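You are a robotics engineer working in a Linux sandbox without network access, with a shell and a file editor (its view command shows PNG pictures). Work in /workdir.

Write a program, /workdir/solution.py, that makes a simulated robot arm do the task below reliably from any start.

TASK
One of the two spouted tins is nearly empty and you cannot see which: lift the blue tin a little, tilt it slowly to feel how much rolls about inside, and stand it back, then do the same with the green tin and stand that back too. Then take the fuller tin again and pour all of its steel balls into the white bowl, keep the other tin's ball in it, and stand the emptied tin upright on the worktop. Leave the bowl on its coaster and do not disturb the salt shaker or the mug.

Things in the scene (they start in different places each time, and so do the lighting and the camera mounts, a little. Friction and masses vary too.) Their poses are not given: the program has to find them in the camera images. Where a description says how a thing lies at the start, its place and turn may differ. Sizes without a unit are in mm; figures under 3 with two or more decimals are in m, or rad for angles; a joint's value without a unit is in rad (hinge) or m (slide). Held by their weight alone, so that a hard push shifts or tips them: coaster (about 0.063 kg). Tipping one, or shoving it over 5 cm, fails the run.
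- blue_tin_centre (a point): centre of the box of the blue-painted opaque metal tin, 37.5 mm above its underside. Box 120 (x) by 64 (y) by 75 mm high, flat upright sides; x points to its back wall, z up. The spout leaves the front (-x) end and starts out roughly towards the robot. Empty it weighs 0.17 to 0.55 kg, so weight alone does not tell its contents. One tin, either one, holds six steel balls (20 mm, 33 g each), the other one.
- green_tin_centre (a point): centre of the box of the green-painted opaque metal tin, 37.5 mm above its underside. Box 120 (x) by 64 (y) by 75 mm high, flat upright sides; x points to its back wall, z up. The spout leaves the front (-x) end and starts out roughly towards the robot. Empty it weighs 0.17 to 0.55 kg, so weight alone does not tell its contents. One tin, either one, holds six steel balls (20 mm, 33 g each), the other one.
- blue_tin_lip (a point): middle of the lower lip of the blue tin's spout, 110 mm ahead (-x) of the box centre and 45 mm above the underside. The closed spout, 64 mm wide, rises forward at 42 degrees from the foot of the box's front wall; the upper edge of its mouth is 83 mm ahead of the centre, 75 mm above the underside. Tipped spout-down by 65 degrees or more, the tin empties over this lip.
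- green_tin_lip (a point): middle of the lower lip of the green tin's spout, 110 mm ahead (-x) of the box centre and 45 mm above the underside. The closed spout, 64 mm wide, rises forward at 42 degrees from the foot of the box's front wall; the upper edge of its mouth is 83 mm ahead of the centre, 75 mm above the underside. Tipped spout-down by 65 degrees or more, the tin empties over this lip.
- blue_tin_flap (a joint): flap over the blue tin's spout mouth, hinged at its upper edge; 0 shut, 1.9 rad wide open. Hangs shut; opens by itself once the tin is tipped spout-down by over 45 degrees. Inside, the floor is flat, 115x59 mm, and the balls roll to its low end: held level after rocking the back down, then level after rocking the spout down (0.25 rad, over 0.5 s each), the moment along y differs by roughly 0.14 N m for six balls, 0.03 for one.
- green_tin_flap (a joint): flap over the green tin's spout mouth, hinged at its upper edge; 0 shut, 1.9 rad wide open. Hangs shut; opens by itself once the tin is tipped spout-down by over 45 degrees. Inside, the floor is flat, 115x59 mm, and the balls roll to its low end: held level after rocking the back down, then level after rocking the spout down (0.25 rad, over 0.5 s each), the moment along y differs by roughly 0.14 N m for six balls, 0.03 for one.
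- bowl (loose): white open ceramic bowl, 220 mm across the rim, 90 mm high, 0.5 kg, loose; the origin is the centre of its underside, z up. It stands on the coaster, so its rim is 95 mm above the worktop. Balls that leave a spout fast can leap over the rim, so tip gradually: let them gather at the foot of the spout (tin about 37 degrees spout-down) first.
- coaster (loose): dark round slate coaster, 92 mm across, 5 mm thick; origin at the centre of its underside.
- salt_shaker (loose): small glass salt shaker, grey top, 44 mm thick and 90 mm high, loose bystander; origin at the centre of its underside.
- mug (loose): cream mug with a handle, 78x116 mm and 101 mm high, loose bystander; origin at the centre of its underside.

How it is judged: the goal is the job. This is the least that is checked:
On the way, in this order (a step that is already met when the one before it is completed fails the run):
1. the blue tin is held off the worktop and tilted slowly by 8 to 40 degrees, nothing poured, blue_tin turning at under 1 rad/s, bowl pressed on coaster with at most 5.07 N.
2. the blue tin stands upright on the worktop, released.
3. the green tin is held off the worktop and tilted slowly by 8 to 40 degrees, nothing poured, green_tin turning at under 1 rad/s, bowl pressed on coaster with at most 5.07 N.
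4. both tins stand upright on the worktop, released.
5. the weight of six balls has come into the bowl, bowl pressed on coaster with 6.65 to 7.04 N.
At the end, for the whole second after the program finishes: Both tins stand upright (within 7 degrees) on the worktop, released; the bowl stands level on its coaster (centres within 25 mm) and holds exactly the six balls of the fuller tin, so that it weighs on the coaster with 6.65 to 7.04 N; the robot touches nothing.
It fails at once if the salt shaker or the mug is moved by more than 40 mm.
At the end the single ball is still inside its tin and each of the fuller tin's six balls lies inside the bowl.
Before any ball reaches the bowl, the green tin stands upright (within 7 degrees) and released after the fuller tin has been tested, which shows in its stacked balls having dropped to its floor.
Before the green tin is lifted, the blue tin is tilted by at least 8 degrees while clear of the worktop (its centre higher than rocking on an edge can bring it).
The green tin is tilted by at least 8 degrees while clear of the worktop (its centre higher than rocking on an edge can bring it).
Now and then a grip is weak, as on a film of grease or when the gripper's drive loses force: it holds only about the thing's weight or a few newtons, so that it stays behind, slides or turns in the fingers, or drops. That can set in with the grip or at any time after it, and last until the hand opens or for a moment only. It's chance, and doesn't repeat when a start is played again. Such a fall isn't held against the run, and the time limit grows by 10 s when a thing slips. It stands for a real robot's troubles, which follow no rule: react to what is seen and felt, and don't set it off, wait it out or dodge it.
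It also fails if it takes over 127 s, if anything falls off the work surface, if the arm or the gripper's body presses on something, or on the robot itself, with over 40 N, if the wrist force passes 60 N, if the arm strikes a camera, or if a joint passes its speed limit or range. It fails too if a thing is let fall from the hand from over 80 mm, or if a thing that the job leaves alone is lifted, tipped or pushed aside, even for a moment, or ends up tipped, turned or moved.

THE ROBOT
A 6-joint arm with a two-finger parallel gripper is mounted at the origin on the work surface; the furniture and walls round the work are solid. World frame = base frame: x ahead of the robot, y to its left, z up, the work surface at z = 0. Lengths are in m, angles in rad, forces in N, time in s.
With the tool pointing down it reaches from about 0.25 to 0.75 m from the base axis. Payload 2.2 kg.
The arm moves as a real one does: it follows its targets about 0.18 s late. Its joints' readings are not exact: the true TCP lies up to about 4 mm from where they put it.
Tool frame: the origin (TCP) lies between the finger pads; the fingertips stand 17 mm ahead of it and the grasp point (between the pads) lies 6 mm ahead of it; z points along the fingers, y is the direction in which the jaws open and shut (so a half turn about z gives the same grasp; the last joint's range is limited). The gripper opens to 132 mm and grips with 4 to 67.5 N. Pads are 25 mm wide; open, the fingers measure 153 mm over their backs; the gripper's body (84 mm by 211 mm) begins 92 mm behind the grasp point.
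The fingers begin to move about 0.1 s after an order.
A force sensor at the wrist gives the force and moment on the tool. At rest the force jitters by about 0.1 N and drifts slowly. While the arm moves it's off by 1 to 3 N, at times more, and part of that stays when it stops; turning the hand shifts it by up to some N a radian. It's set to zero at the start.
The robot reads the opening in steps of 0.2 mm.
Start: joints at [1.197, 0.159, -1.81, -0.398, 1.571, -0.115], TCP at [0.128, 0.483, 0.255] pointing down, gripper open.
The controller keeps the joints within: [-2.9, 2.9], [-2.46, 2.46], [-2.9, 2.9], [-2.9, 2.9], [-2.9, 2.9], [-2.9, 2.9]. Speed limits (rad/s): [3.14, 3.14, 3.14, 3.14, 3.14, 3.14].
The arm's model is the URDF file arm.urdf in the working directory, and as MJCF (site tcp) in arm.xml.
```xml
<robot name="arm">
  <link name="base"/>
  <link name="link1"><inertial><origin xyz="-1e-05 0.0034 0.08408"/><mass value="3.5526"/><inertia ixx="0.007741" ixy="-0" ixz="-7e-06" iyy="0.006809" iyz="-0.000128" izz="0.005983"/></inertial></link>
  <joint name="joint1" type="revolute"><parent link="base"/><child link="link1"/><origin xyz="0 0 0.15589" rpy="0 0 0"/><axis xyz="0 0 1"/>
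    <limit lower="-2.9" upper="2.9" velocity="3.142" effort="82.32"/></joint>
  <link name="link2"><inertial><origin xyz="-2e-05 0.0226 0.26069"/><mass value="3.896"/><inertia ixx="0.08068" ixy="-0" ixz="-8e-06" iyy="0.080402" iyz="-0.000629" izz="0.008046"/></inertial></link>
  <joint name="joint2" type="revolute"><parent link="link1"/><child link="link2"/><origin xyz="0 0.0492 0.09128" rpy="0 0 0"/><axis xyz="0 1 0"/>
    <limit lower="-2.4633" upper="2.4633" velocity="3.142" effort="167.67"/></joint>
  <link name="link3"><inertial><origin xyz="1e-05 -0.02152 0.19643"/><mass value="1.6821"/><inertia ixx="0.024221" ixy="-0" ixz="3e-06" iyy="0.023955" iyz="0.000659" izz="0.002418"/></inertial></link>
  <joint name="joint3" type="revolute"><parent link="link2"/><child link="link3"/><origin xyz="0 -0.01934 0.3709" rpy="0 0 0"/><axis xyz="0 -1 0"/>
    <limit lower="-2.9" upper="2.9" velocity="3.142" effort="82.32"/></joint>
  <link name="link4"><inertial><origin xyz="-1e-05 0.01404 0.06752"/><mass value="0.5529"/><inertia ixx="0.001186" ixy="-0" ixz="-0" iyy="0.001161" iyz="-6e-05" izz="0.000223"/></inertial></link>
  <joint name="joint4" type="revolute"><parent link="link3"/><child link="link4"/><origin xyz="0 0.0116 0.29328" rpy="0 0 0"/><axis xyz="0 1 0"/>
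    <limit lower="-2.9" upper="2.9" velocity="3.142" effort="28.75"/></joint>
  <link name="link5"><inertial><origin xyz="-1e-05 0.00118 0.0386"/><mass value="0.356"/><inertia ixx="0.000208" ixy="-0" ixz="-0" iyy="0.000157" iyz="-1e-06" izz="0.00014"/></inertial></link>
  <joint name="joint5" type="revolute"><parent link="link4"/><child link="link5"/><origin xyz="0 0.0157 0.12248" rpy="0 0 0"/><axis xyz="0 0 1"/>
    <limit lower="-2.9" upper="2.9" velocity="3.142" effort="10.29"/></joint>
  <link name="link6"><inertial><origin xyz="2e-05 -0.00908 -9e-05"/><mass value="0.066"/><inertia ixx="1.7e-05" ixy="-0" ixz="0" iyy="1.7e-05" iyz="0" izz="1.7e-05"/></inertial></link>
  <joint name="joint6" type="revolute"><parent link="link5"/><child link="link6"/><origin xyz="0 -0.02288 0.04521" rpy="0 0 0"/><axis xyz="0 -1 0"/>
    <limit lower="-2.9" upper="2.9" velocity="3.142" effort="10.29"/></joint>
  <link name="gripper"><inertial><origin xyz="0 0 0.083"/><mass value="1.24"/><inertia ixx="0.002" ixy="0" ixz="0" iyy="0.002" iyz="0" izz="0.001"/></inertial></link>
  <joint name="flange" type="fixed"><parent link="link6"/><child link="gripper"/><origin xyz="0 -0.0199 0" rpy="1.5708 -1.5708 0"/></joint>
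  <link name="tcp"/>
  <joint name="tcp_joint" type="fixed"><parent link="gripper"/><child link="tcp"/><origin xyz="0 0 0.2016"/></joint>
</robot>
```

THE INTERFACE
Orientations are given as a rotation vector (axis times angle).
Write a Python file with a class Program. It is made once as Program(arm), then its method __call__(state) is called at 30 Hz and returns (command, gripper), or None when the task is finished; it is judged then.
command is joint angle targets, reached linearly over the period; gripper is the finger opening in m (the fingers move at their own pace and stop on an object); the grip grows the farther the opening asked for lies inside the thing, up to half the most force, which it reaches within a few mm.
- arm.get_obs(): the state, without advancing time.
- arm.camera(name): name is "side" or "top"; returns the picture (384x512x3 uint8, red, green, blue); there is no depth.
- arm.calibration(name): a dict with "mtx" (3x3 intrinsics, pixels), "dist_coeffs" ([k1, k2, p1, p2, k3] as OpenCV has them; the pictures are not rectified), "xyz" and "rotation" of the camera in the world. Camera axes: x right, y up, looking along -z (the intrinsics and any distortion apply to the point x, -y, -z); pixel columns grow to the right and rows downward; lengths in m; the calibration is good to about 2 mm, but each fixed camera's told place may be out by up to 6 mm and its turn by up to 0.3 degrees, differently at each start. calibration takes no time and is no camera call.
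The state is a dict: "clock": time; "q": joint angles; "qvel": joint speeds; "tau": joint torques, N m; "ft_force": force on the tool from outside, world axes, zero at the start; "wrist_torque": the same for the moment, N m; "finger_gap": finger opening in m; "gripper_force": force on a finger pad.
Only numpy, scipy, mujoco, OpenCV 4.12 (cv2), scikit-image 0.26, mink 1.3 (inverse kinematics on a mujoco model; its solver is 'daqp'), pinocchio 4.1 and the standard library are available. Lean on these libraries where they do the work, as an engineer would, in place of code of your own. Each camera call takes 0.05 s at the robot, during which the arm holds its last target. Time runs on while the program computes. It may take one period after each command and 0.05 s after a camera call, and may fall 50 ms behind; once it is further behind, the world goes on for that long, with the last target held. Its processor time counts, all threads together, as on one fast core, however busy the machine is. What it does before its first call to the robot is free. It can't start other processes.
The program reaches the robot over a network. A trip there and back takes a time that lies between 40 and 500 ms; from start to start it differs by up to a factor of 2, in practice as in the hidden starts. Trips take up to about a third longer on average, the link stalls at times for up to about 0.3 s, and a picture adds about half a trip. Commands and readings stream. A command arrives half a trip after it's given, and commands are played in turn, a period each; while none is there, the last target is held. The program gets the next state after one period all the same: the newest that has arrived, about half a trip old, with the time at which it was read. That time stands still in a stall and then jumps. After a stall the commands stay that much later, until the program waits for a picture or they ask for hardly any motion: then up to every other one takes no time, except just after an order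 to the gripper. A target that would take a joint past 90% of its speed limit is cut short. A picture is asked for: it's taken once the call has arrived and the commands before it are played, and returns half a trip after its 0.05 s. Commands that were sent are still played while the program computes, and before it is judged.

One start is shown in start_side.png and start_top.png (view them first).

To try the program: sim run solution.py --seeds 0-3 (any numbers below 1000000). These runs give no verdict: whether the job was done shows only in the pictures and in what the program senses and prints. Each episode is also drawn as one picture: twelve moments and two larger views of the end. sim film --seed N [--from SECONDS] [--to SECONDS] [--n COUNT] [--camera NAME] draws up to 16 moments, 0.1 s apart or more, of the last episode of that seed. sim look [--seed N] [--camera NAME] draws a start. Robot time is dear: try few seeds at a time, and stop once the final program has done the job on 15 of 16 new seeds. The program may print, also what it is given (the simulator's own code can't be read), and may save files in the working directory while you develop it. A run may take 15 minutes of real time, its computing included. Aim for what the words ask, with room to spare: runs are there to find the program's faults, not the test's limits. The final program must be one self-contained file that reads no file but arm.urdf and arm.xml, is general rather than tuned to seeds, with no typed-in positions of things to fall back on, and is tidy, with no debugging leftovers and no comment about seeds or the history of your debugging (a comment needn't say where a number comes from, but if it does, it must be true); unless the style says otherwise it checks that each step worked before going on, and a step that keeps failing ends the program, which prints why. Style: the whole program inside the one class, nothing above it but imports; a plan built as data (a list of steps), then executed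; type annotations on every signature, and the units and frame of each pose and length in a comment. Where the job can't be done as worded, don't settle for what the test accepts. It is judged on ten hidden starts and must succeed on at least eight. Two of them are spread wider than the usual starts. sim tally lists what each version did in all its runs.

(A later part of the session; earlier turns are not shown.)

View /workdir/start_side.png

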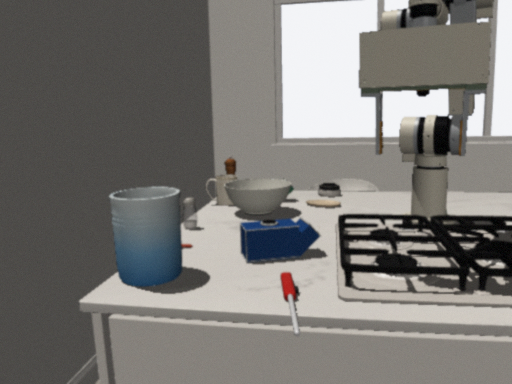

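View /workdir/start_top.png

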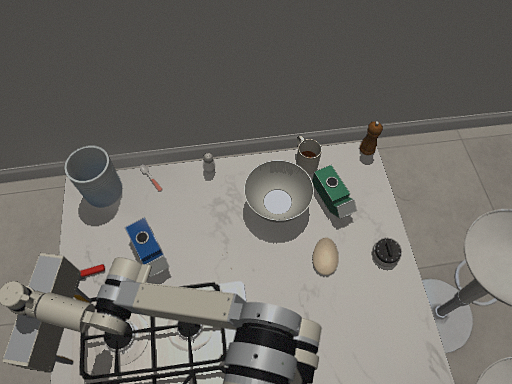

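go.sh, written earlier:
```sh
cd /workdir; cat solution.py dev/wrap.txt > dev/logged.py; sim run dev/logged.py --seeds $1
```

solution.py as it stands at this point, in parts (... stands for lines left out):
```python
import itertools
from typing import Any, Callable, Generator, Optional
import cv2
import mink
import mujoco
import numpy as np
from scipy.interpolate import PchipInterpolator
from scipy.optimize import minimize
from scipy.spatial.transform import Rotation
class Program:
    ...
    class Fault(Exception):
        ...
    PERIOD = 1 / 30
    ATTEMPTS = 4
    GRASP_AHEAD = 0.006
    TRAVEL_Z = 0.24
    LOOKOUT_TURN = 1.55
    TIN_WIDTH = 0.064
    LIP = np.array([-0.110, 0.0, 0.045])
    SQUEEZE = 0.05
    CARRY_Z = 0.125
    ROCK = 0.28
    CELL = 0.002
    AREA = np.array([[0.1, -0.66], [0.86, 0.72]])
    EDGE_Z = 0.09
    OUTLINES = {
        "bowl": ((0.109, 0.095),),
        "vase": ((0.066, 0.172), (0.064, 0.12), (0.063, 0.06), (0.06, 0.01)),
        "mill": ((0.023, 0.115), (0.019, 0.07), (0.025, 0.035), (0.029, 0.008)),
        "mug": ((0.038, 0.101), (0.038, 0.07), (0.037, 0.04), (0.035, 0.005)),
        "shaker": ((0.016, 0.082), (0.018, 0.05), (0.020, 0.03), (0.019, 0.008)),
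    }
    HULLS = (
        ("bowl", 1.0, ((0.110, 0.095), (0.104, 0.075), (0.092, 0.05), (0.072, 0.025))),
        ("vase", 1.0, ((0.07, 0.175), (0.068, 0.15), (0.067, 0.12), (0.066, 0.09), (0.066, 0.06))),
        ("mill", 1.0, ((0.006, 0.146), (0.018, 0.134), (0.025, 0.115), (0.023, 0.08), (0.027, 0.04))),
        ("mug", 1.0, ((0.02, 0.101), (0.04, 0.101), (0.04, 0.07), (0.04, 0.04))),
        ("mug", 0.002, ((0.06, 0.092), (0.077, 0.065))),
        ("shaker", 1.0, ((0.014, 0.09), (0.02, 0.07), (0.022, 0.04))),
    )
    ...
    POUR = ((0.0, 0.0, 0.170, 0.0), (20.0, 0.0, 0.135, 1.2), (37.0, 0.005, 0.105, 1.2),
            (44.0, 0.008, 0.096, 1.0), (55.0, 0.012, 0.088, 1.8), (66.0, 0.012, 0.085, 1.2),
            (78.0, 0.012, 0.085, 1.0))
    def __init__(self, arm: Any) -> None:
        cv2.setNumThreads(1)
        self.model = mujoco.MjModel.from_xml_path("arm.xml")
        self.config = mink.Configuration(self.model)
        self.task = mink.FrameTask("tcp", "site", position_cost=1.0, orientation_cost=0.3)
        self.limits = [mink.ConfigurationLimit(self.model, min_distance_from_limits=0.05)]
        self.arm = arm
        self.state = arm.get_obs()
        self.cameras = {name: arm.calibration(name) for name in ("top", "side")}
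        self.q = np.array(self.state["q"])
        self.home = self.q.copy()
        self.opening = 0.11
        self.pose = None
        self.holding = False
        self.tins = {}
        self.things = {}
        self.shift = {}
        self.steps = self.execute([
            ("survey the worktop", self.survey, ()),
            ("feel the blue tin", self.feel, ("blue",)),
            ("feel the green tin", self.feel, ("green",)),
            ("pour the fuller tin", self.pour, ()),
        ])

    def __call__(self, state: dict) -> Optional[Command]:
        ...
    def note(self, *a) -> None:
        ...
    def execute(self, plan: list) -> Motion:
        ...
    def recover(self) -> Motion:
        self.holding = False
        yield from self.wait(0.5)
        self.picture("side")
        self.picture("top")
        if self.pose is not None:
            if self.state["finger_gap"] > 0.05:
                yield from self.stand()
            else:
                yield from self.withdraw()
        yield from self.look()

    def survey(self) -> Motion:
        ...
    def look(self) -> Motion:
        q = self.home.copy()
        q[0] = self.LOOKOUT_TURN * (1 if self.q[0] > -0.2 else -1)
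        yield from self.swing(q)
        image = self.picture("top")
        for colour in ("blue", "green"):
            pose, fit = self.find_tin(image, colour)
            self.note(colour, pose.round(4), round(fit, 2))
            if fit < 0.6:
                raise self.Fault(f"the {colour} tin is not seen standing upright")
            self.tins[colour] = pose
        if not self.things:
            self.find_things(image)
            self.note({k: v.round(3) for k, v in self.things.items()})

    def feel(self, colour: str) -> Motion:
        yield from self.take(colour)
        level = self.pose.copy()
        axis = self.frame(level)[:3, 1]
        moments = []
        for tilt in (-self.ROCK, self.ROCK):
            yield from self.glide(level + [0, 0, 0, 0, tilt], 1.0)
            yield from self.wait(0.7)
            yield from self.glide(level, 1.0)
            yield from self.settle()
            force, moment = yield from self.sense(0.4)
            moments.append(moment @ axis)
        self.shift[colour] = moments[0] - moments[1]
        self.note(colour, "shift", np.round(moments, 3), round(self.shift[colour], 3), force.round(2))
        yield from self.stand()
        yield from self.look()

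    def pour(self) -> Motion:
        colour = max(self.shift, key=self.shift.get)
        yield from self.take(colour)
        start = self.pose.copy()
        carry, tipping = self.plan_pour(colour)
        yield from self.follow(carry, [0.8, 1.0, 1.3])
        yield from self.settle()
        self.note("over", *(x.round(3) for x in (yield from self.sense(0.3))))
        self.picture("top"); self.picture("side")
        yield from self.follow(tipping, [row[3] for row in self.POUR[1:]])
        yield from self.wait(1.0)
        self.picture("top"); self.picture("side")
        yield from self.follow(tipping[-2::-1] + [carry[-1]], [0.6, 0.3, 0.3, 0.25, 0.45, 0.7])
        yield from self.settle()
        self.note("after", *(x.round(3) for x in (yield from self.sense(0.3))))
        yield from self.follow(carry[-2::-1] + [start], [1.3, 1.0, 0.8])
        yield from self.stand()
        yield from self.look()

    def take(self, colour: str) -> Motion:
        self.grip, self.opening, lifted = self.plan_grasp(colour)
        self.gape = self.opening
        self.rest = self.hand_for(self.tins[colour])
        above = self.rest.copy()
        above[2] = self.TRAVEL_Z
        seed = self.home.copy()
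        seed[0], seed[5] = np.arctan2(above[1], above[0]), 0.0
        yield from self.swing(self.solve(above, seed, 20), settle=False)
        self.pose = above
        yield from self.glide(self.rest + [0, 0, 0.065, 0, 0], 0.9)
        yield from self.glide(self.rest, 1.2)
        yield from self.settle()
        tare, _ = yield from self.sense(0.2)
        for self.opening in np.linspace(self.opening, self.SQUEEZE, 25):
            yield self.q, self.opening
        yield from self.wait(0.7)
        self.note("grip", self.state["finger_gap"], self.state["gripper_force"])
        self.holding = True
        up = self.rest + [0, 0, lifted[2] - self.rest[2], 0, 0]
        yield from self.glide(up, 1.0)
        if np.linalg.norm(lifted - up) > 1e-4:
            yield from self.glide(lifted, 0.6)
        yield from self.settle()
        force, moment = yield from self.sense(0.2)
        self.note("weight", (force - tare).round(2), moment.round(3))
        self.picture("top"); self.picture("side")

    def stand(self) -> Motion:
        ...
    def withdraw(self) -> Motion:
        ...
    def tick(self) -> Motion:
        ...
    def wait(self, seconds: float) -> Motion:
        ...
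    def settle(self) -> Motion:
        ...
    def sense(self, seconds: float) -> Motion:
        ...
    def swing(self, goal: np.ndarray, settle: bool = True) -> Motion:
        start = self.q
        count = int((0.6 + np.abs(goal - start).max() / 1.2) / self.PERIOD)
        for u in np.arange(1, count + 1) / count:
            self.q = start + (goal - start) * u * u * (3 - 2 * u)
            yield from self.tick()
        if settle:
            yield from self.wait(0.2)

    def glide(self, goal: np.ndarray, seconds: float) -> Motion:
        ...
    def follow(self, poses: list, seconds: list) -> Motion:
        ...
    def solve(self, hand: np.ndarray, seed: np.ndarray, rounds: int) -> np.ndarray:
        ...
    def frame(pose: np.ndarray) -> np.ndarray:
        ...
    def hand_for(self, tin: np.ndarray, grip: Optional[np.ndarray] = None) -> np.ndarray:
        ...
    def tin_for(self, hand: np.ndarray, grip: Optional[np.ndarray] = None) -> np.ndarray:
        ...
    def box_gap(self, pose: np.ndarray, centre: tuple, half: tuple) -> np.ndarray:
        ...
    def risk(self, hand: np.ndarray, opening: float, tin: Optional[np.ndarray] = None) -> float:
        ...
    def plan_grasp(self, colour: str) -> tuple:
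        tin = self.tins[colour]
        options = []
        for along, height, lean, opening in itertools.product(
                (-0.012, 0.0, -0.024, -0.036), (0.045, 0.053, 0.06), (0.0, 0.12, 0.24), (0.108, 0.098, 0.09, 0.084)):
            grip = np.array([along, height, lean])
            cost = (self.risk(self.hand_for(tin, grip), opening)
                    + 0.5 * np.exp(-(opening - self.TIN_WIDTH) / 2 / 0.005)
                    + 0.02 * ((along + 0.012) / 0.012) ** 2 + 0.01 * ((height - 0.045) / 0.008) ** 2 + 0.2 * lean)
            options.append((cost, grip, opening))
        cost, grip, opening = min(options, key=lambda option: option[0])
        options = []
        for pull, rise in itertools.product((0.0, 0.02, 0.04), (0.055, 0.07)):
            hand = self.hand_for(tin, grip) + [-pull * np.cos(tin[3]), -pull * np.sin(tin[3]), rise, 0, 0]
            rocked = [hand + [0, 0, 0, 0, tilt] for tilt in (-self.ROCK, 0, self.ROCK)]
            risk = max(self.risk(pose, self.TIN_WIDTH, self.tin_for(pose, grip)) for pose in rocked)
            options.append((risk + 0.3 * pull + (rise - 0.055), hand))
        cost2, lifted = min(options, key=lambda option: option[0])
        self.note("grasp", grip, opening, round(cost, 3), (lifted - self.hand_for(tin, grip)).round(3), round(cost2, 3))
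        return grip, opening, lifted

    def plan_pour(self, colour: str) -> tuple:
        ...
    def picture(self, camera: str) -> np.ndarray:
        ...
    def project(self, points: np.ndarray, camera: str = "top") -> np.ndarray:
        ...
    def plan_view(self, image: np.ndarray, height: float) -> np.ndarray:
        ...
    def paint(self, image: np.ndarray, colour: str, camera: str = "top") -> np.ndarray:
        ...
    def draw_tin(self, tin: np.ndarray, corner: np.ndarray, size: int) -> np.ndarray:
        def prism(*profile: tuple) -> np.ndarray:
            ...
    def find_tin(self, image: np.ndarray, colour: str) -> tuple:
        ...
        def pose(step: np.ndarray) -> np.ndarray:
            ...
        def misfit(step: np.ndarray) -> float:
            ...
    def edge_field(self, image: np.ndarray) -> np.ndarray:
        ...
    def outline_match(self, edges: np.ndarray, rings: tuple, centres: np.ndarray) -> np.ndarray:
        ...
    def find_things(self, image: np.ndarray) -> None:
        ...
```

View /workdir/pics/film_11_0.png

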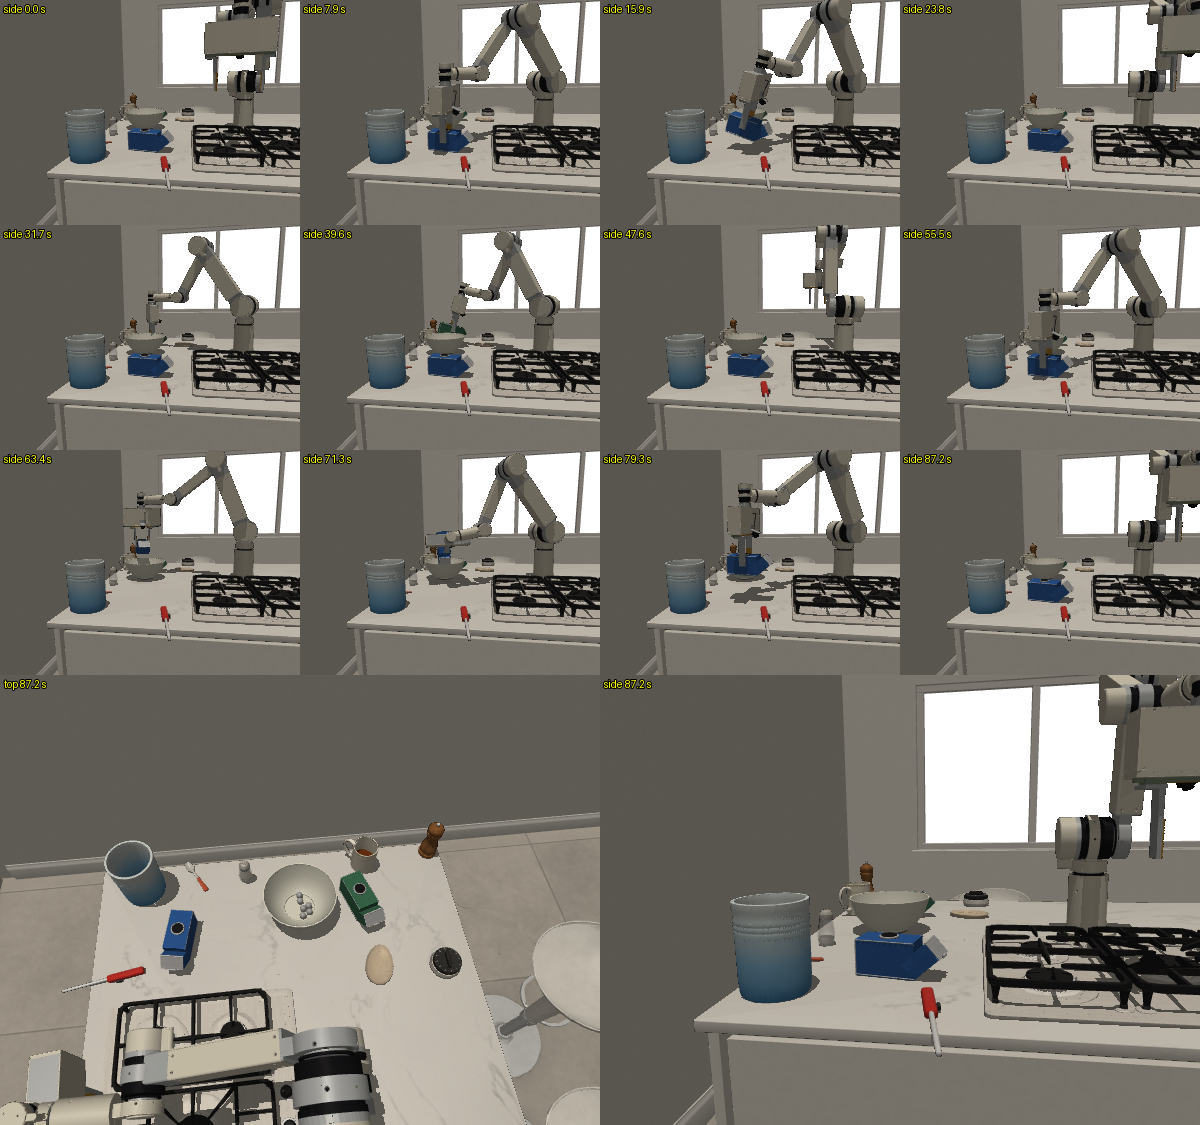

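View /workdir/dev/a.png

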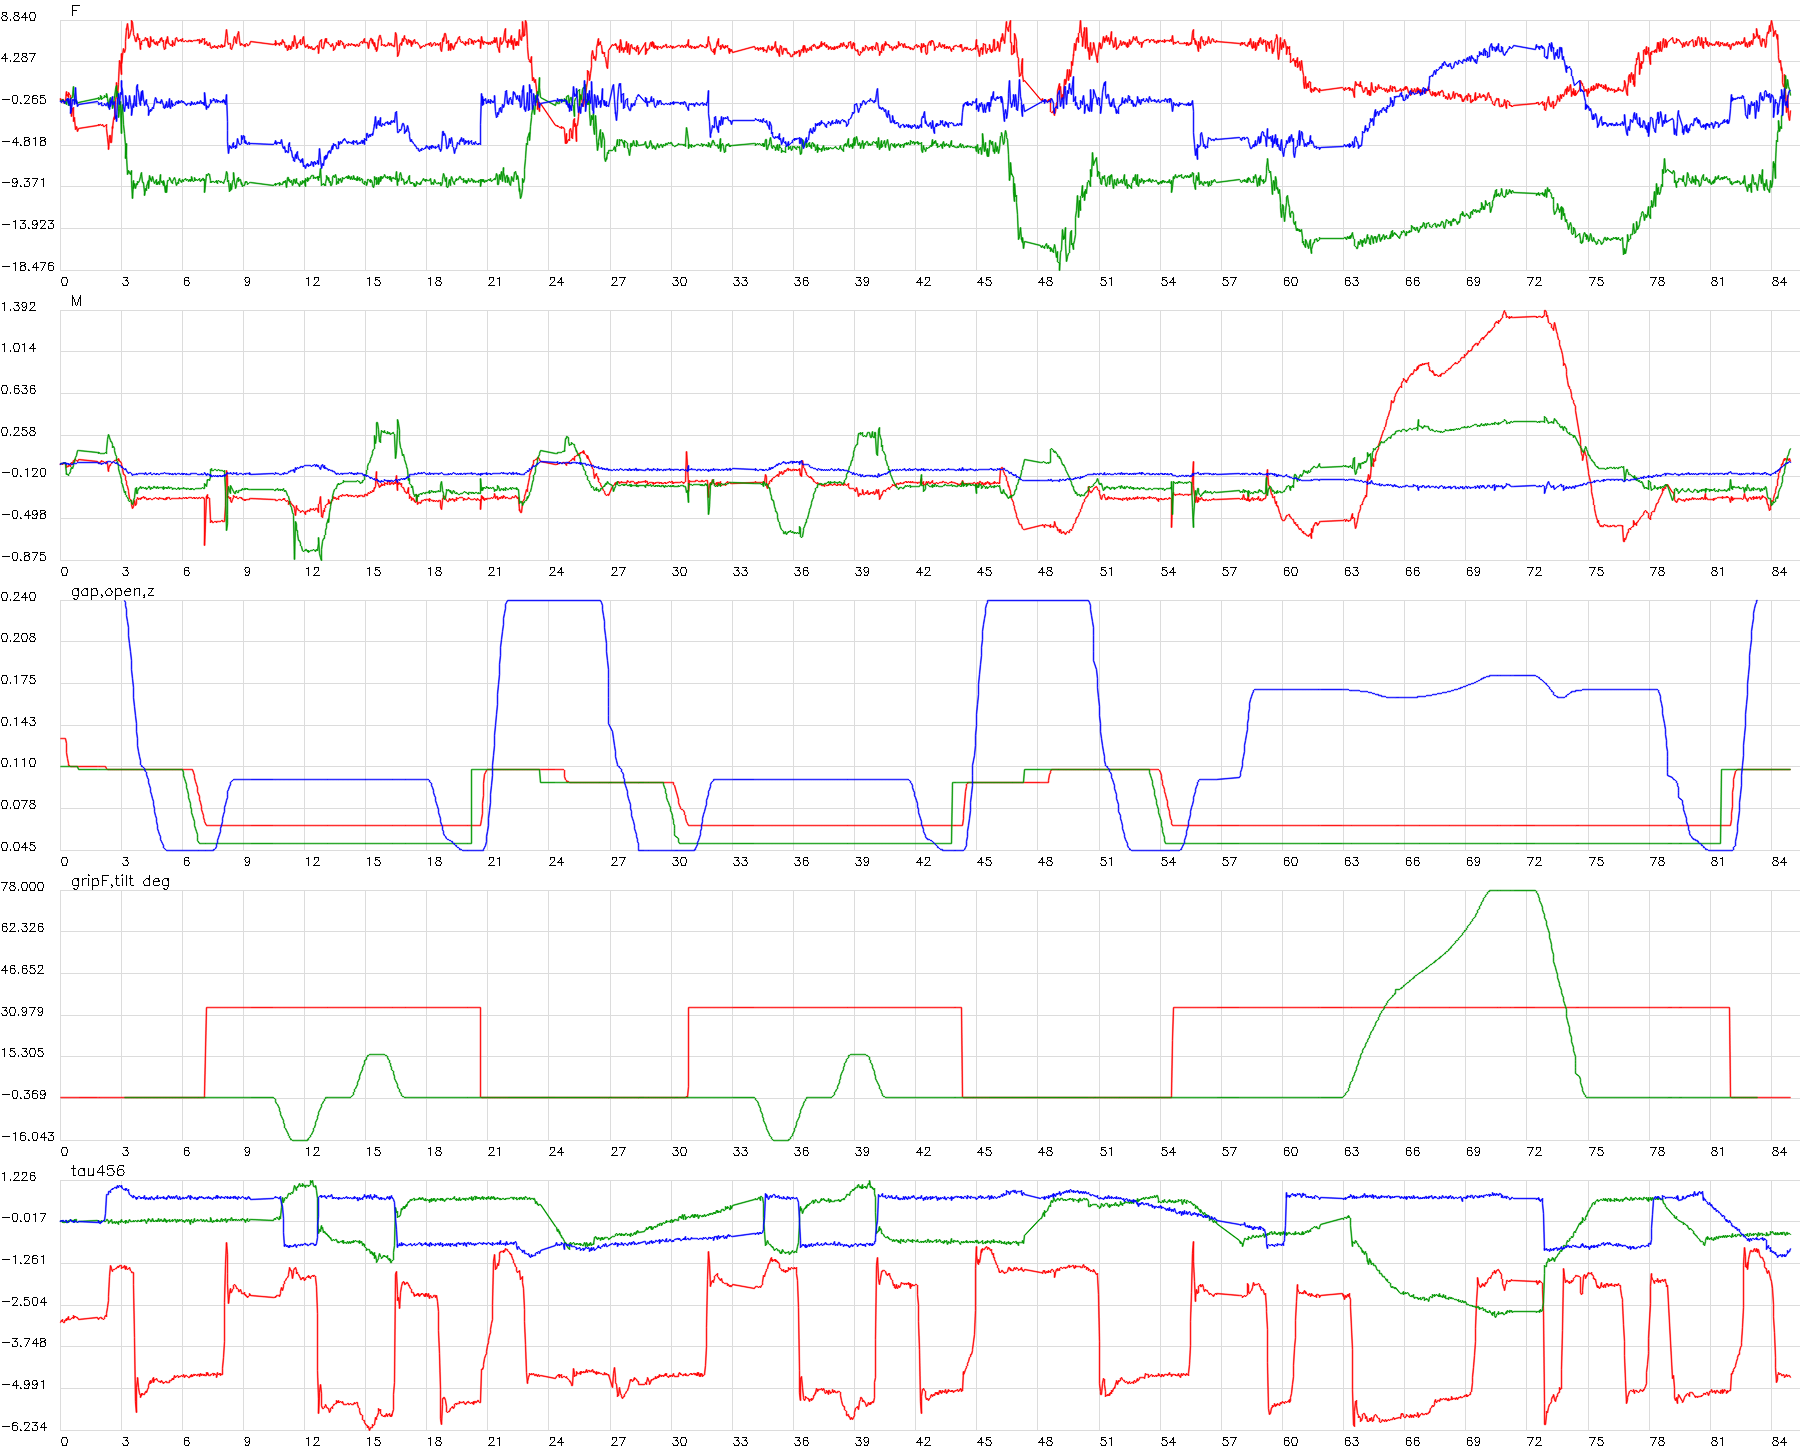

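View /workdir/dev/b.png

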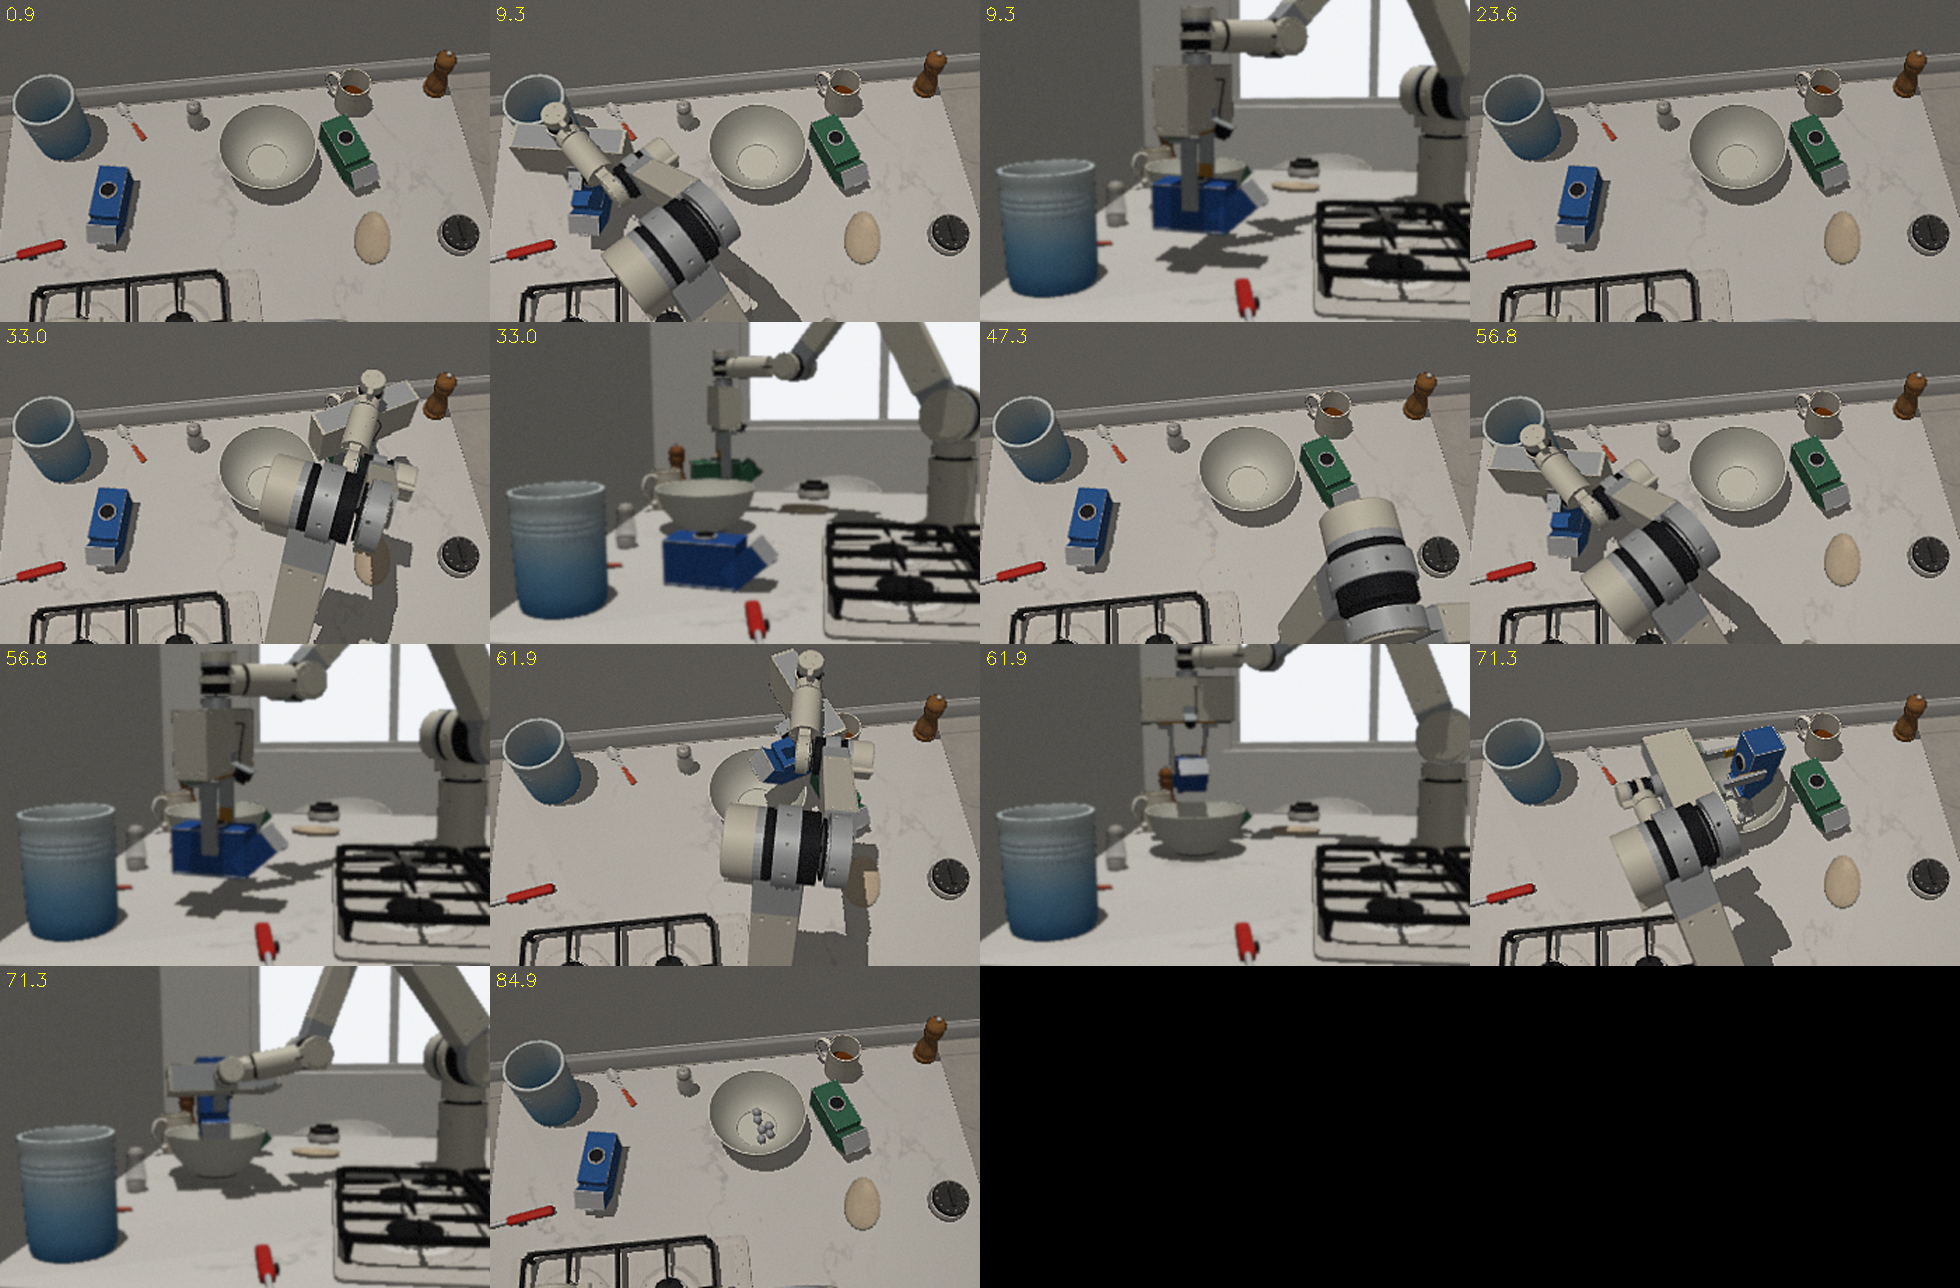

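```bash
cd /workdir; python3 - <<'E'
s=open('solution.py').read()
s=s.replace("self.LOOKOUT_TURN * (1 if self.q[0] > -0.2 else -1)","self.LOOKOUT_TURN")
s=s.replace("(-0.012, 0.0, -0.024, -0.036), (0.045, 0.053, 0.06)","(-0.008, 0.004, -0.02, -0.032), (0.048, 0.054, 0.06)").replace("(along + 0.012)","(along + 0.008)").replace("(height - 0.045)","(height - 0.048)")
s=s.replace("/ 1.2) / self.PERIOD)","/ 1.5) / self.PERIOD)").replace("np.linspace(self.opening, self.SQUEEZE, 25)","np.linspace(self.opening, self.SQUEEZE, 15)")
s=s.replace('''moment.round(3))
        self.picture("top"); self.picture("side")''','''moment.round(3))''')
s=s.replace('''force.round(2))
        yield from self.stand()''','''force.round(2))
        self.picture("side")
        yield from self.stand()''')
s=s.replace('''        self.holding = False
        self.opening = self.gape
''','''        self.holding = False
        if not self.shift.get("green"):
            for self.opening in np.linspace(0.058, 0.0645, 45):
                yield self.q, self.opening
        self.opening = self.gape
''')
s=s.replace('''        self.picture("top"); self.picture("side")
        yield from self.follow(tipping, ''','''        self.picture("side")
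        yield from self.follow(tipping, ''')
open('solution.py','w').write(s)
E
bash dev/go.sh 2-7 | sed 's/np.float64//g' | grep -v "bowl'"
```

```text
seed 2: ran (82.62 s, 0.99 s of it while the program computed)
  peaks (forces smoothed over 0.04 s; joint_speed as a share of its limit): {'wrist_N': 6.84, 'joint_speed': 0.51}
  printed:
    tag 35450
    0.9 blue [ 0.6377  0.1761  0.     -0.4481  0.    ] 0.91
    0.9 green [ 0.5476 -0.386   0.     -0.4912  0.    ] 0.89
    0.9 grasp [-0.02   0.048  0.   ] 0.098 0.067 [0.    0.    0.055 0.    0.   ] 0.001
    7.0 grip 0.06381200000000001 33.722328543663025
    8.7 weight [ 0.36 -0.12 -3.29] [-0.012 -0.026 -0.024]
    16.1 blue shift [-0.011 -0.055] 0.044 [-3.17 -0.56 -2.63]
    23.6 blue [ 0.6405  0.1815  0.     -0.4442  0.    ] 0.92
    23.6 green [ 0.5475 -0.3859  0.     -0.4962  0.    ] 0.89
    23.6 grasp [-0.008  0.048  0.   ] 0.108 0.006 [0.    0.    0.055 0.    0.   ] 0.0
    30.3 grip 0.06381200000000001 33.67154896259308
    31.9 weight [-0.21  0.05 -6.21] [-0.036 -0.071 -0.037]
    39.6 green shift [-0.005 -0.113] 0.109 [-3.12 -1.28 -6.25]
    46.1 blue [ 0.6403  0.1817  0.     -0.4391  0.    ] 0.92
    46.1 green [ 0.5498 -0.383   0.     -0.4984  0.    ] 0.89
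    46.1 grasp [-0.008  0.048  0.   ] 0.108 0.006 [0.    0.    0.055 0.    0.   ] 0.0
    52.7 grip 0.06381200000000001 33.68743300437927
    54.4 weight [-0.45 -0.21 -5.95] [-0.043 -0.073 -0.033]
    54.4 pour green ((-75.0), (0.0), 0.011, (1.91), array([ 0.39,  0.61, -2.14, -0.91,  0.22,  1.84]))
    58.3 over [-4.194  0.461 -6.08 ] [-0.103 -0.051 -0.023]
    71.4 after [-3.715  0.596 -4.174] [-0.089 -0.036 -0.025]
    80.6 blue [ 0.6402  0.1814  0.     -0.4442  0.    ] 0.92
    80.6 green [ 0.5518 -0.3803  0.     -0.4891  0.    ] 0.89
seed 3: ran (85.76 s, 1.03 s of it while the program computed)
  peaks (forces smoothed over 0.04 s; joint_speed as a share of its limit): {'wrist_N': 7.59, 'joint_speed': 0.51}
  printed:
    tag 82947
    0.9 blue [ 0.563  -0.3804  0.      0.4034  0.    ] 0.93
    0.9 green [0.5073 0.3063 0.     0.1924 0.    ] 0.88
    0.9 grasp [-0.008  0.048  0.   ] 0.108 0.006 [0.    0.    0.055 0.    0.   ] 0.0
    8.0 grip 0.06381200000000001 33.74880373477936
    9.8 weight [ 0.05 -0.41 -6.88] [-0.011 -0.024 -0.012]
    17.3 blue shift [ 0.044 -0.064] 0.107 [ 0.49 -1.19 -6.76]
    25.6 blue [ 0.5664 -0.3858  0.      0.4154  0.    ] 0.93
    25.6 green [0.5065 0.3067 0.     0.1969 0.    ] 0.88
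    25.6 grasp [-0.008  0.048  0.   ] 0.108 0.006 [0.    0.    0.055 0.    0.   ] 0.0
    31.8 grip 0.064024 33.633243441581726
    33.6 weight [-0.3   0.04 -4.83] [-0.041 -0.028 -0.014]
    41.4 green shift [-0.009 -0.044] 0.035 [ 0.38 -1.92 -5.23]
    47.4 blue [ 0.5663 -0.3857  0.      0.4146  0.    ] 0.94
    47.4 green [0.508  0.3038 0.     0.1952 0.    ] 0.88
    47.4 grasp [-0.008  0.048  0.   ] 0.108 0.006 [0.    0.    0.055 0.    0.   ] 0.0
    54.3 grip 0.06381200000000001 33.75126779079437
    56.2 weight [ 0.01  0.09 -6.57] [ 0.005 -0.051 -0.01 ]
    56.2 pour blue ((-75.0), (0.0), 0.01, (1.32), array([ 0.44,  0.83, -1.81, -1.06,  0.21,  1.58]))
    60.4 over [-1.112 -2.758 -7.094] [-0.133 -0.02  -0.011]
    74.1 after [-1.24  -2.743 -5.168] [-0.094  0.01  -0.014]
    83.4 blue [ 0.5692 -0.3906  0.      0.4275  0.    ] 0.93
    83.4 green [0.5073 0.3042 0.     0.2025 0.    ] 0.88
seed 4: ran (83.83 s, 1.04 s of it while the program computed)
  peaks (forces smoothed over 0.04 s; joint_speed as a share of its limit): {'wrist_N': 7.98, 'joint_speed': 0.51}
  printed:
    tag 76269
    0.9 blue [ 0.5459  0.2937  0.     -0.2552  0.    ] 0.91
    0.9 green [ 0.5127 -0.3117  0.     -0.2056  0.    ] 0.89
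    0.9 grasp [-0.008  0.048  0.   ] 0.108 0.006 [0.    0.    0.055 0.    0.   ] 0.0
    7.2 grip 0.06381200000000001 33.73551785945892
    8.9 weight [ 0.02 -0.37 -5.73] [ 0.133 -0.035 -0.05 ]
    16.4 blue shift [ 0.02  -0.008] 0.028 [ 0.87  5.5  -5.81]
    23.8 blue [ 0.5454  0.291   0.     -0.2511  0.    ] 0.91
    23.8 green [ 0.5128 -0.312   0.     -0.2095  0.    ] 0.89
    23.8 grasp [-0.008  0.048  0.   ] 0.108 0.006 [0.    0.    0.055 0.    0.   ] 0.0
    30.5 grip 0.06381200000000001 33.70779991149902
    32.2 weight [-0.56 -0.76 -6.94] [ 0.169  0.03  -0.052]
    39.9 green shift [ 0.129 -0.013] 0.142 [ 1.28  5.75 -7.29]
    46.4 blue [ 0.5457  0.2912  0.     -0.2493  0.    ] 0.91
    46.4 green [ 0.513  -0.3113  0.     -0.2128  0.    ] 0.88
    46.4 grasp [-0.008  0.048  0.   ] 0.108 0.006 [0.    0.    0.055 0.    0.   ] 0.0
    53.1 grip 0.06381200000000001 33.70051324367523
    54.9 weight [-0.42  0.58 -6.88] [ 0.163 -0.028 -0.055]
    54.9 pour green ((-75.0), (0.0), 0.011, (1.73), array([ 0.17,  0.66, -2.07, -0.96,  0.21,  1.77]))
    59.0 over [ 5.861  6.095 -6.705] [ 0.163 -0.174 -0.099]
    72.3 after [ 5.48   5.694 -4.85 ] [ 0.171 -0.147 -0.093]
    81.7 blue [ 0.5456  0.2913  0.     -0.2529  0.    ] 0.91
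    81.7 green [ 0.5127 -0.3109  0.     -0.2114  0.    ] 0.88
seed 5: ran (84.0 s, 1.11 s of it while the program computed)
  peaks (forces smoothed over 0.04 s; joint_speed as a share of its limit): {'wrist_N': 6.29, 'joint_speed': 0.51}
  printed:
    tag 32077
    0.9 blue [ 0.5022 -0.3353  0.      0.0985  0.    ] 0.91
    0.9 green [ 0.4666  0.2968  0.     -0.0059  0.    ] 0.89
    0.9 grasp [-0.008  0.048  0.   ] 0.108 0.006 [0.    0.    0.055 0.    0.   ] 0.0
    7.9 grip 0.06381200000000001 33.748719692230225
    9.6 weight [-0.2  -0.47 -5.11] [-0.07  -0.204 -0.079]
    17.2 blue shift [-0.157 -0.257] 0.1 [ 3.26 -1.39 -4.98]
    25.3 blue [ 0.5024 -0.3347  0.      0.1033  0.    ] 0.91
    25.3 green [ 0.4665  0.2967  0.     -0.0024  0.    ] 0.88
    25.3 grasp [-0.008  0.048  0.   ] 0.108 0.006 [0.    0.    0.055 0.    0.   ] 0.0
    31.3 grip 0.06381200000000001 33.73821258544922
    33.1 weight [ 0.26  0.03 -3.62] [-0.131 -0.269 -0.097]
    40.6 green shift [-0.251 -0.26 ] 0.009 [ 3.74 -1.7  -2.74]
    46.5 blue [ 0.5025 -0.3341  0.      0.1043  0.    ] 0.9
    46.5 green [0.4667 0.2952 0.     0.0046 0.    ] 0.89
    46.5 grasp [-0.008  0.048  0.   ] 0.108 0.006 [0.    0.    0.055 0.    0.   ] 0.0
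    53.2 grip 0.06381200000000001 33.749629855155945
    55.0 weight [ 0.23 -0.03 -5.66] [-0.065 -0.308 -0.089]
    55.0 pour blue ((-80.0), (0.0), 0.01, (2.41), array([ 0.44,  0.5 , -2.01, -0.31,  0.26,  2.21]))
    59.1 over [ 3.35  -5.51  -5.264] [-0.434 -0.224 -0.249]
    72.5 after [ 3.707 -5.249 -3.206] [-0.359 -0.215 -0.249]
    81.8 blue [ 0.5019 -0.3333  0.      0.1112  0.    ] 0.91
    81.8 green [4.665e-01 2.952e-01 0.000e+00 3.000e-04 0.000e+00] 0.89
seed 6: ran (83.12 s, 1.06 s of it while the program computed)
  peaks (forces smoothed over 0.04 s; joint_speed as a share of its limit): {'wrist_N': 8.23, 'joint_speed': 0.51}
  printed:
    tag 54277
    0.9 blue [ 0.5906  0.2122  0.     -0.2383  0.    ] 0.86
    0.9 green [ 0.5357 -0.3663  0.     -0.2746  0.    ] 0.85
    0.9 grasp [-0.008  0.048  0.   ] 0.084 0.198 [0.    0.    0.055 0.    0.   ] 0.018
    7.2 grip 0.06381200000000001 33.73599886894226
    8.9 weight [-0.09  0.23 -4.  ] [-0.205 -0.097  0.212]
    16.4 blue shift [-0.126 -0.165] 0.039 [ 2.18 -6.14 -3.99]
    23.8 blue [ 0.5909  0.2147  0.     -0.2308  0.    ] 0.86
    23.8 green [ 0.5355 -0.3667  0.     -0.2755  0.    ] 0.85
    23.8 grasp [-0.008  0.048  0.   ] 0.108 0.006 [0.    0.    0.055 0.    0.   ] 0.0
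    30.5 grip 0.06381200000000001 33.748313784599304
    32.2 weight [-0.22  0.49 -6.71] [-0.202 -0.093  0.215]
    39.7 green shift [-0.119 -0.218] 0.099 [ 1.87 -6.27 -6.84]
    46.2 blue [ 0.5909  0.2148  0.     -0.2321  0.    ] 0.86
    46.2 green [ 0.5357 -0.3667  0.     -0.2724  0.    ] 0.84
    46.2 grasp [-0.008  0.048  0.   ] 0.108 0.006 [0.    0.    0.055 0.    0.   ] 0.0
    52.9 grip 0.06381200000000001 33.73511731624603
    54.6 weight [-0.25 -0.07 -7.23] [-0.222 -0.166  0.219]
    54.6 pour green ((-75.0), (0.0), 0.011, (1.55), array([ 0.37,  0.72, -1.99, -1.01,  0.21,  1.7 ]))
    58.6 over [-0.975 -8.598 -6.907] [-0.394  0.003  0.3  ]
    71.9 after [-0.829 -9.003 -4.964] [-0.353  0.017  0.311]
    81.1 blue [ 0.5909  0.2147  0.     -0.2297  0.    ] 0.86
    81.1 green [ 0.5358 -0.3667  0.     -0.273   0.    ] 0.86
seed 7: ran (83.85 s, 1.02 s of it while the program computed)
  peaks (forces smoothed over 0.04 s; joint_speed as a share of its limit): {'wrist_N': 12.02, 'joint_speed': 0.49}
  printed:
    tag 84970
    0.9 blue [ 0.596  -0.2604  0.     -0.3393  0.    ] 0.91
    0.9 green [0.4477 0.4376 0.     0.5087 0.    ] 0.91
    0.9 grasp [-0.02   0.048  0.   ] 0.098 0.078 [0.    0.    0.055 0.    0.   ] 0.01
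    7.7 grip 0.06381200000000001 33.66426408290863
    9.4 weight [-0.1  -0.19 -6.7 ] [-0.091  0.081 -0.04 ]
    17.3 blue shift [0.092 0.034] 0.058 [-1.34 -4.24 -6.3 ]
    25.4 blue [ 0.5997 -0.2589  0.     -0.3277  0.    ] 0.92
    25.4 green [0.4477 0.4375 0.     0.5074 0.    ] 0.9
    25.4 grasp [-0.008  0.048  0.   ] 0.108 0.006 [0.    0.    0.055 0.    0.   ] 0.0
    31.3 grip 0.06381200000000001 33.747578859329224
    33.0 weight [ 0.35 -0.1  -4.85] [-0.052 -0.047 -0.014]
    40.6 green shift [ 0.003 -0.04 ] 0.043 [ 0.19 -2.26 -4.66]
    46.4 blue [ 0.5999 -0.2589  0.     -0.3265  0.    ] 0.91
    46.4 green [0.4458 0.4397 0.     0.5129 0.    ] 0.92
    46.4 grasp [-0.02   0.048  0.   ] 0.09 0.104 [0.    0.    0.055 0.    0.   ] 0.018
    53.2 grip 0.064024 33.61734330654144
    55.0 weight [-0.28 -0.17 -7.15] [-0.076  0.138 -0.036]
    55.0 pour blue ((-80.0), (0.0), 0.01, (2.51), array([ 0.49,  0.49, -2.05, -0.3 ,  0.27,  2.27]))
    59.0 over [-3.96  -3.954 -6.466] [-0.024  0.128 -0.072]
    72.5 after [-4.011 -4.214 -4.316] [-0.118  0.11  -0.073]
    81.6 blue [ 0.6008 -0.256   0.     -0.3261  0.    ] 0.92
    81.6 green [0.446  0.4395 0.     0.5191 0.    ] 0.92
seed 2 drawn, picture: /workdir/pics/film_17_2.png
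seed 3 drawn, picture: /workdir/pics/film_17_3.png
seed 4 drawn, picture: /workdir/pics/film_17_4.png
seed 5 drawn, picture: /workdir/pics/film_17_5.png
seed 6 drawn, picture: /workdir/pics/film_17_6.png
seed 7 drawn, picture: /workdir/pics/film_17_7.png
6 run
```

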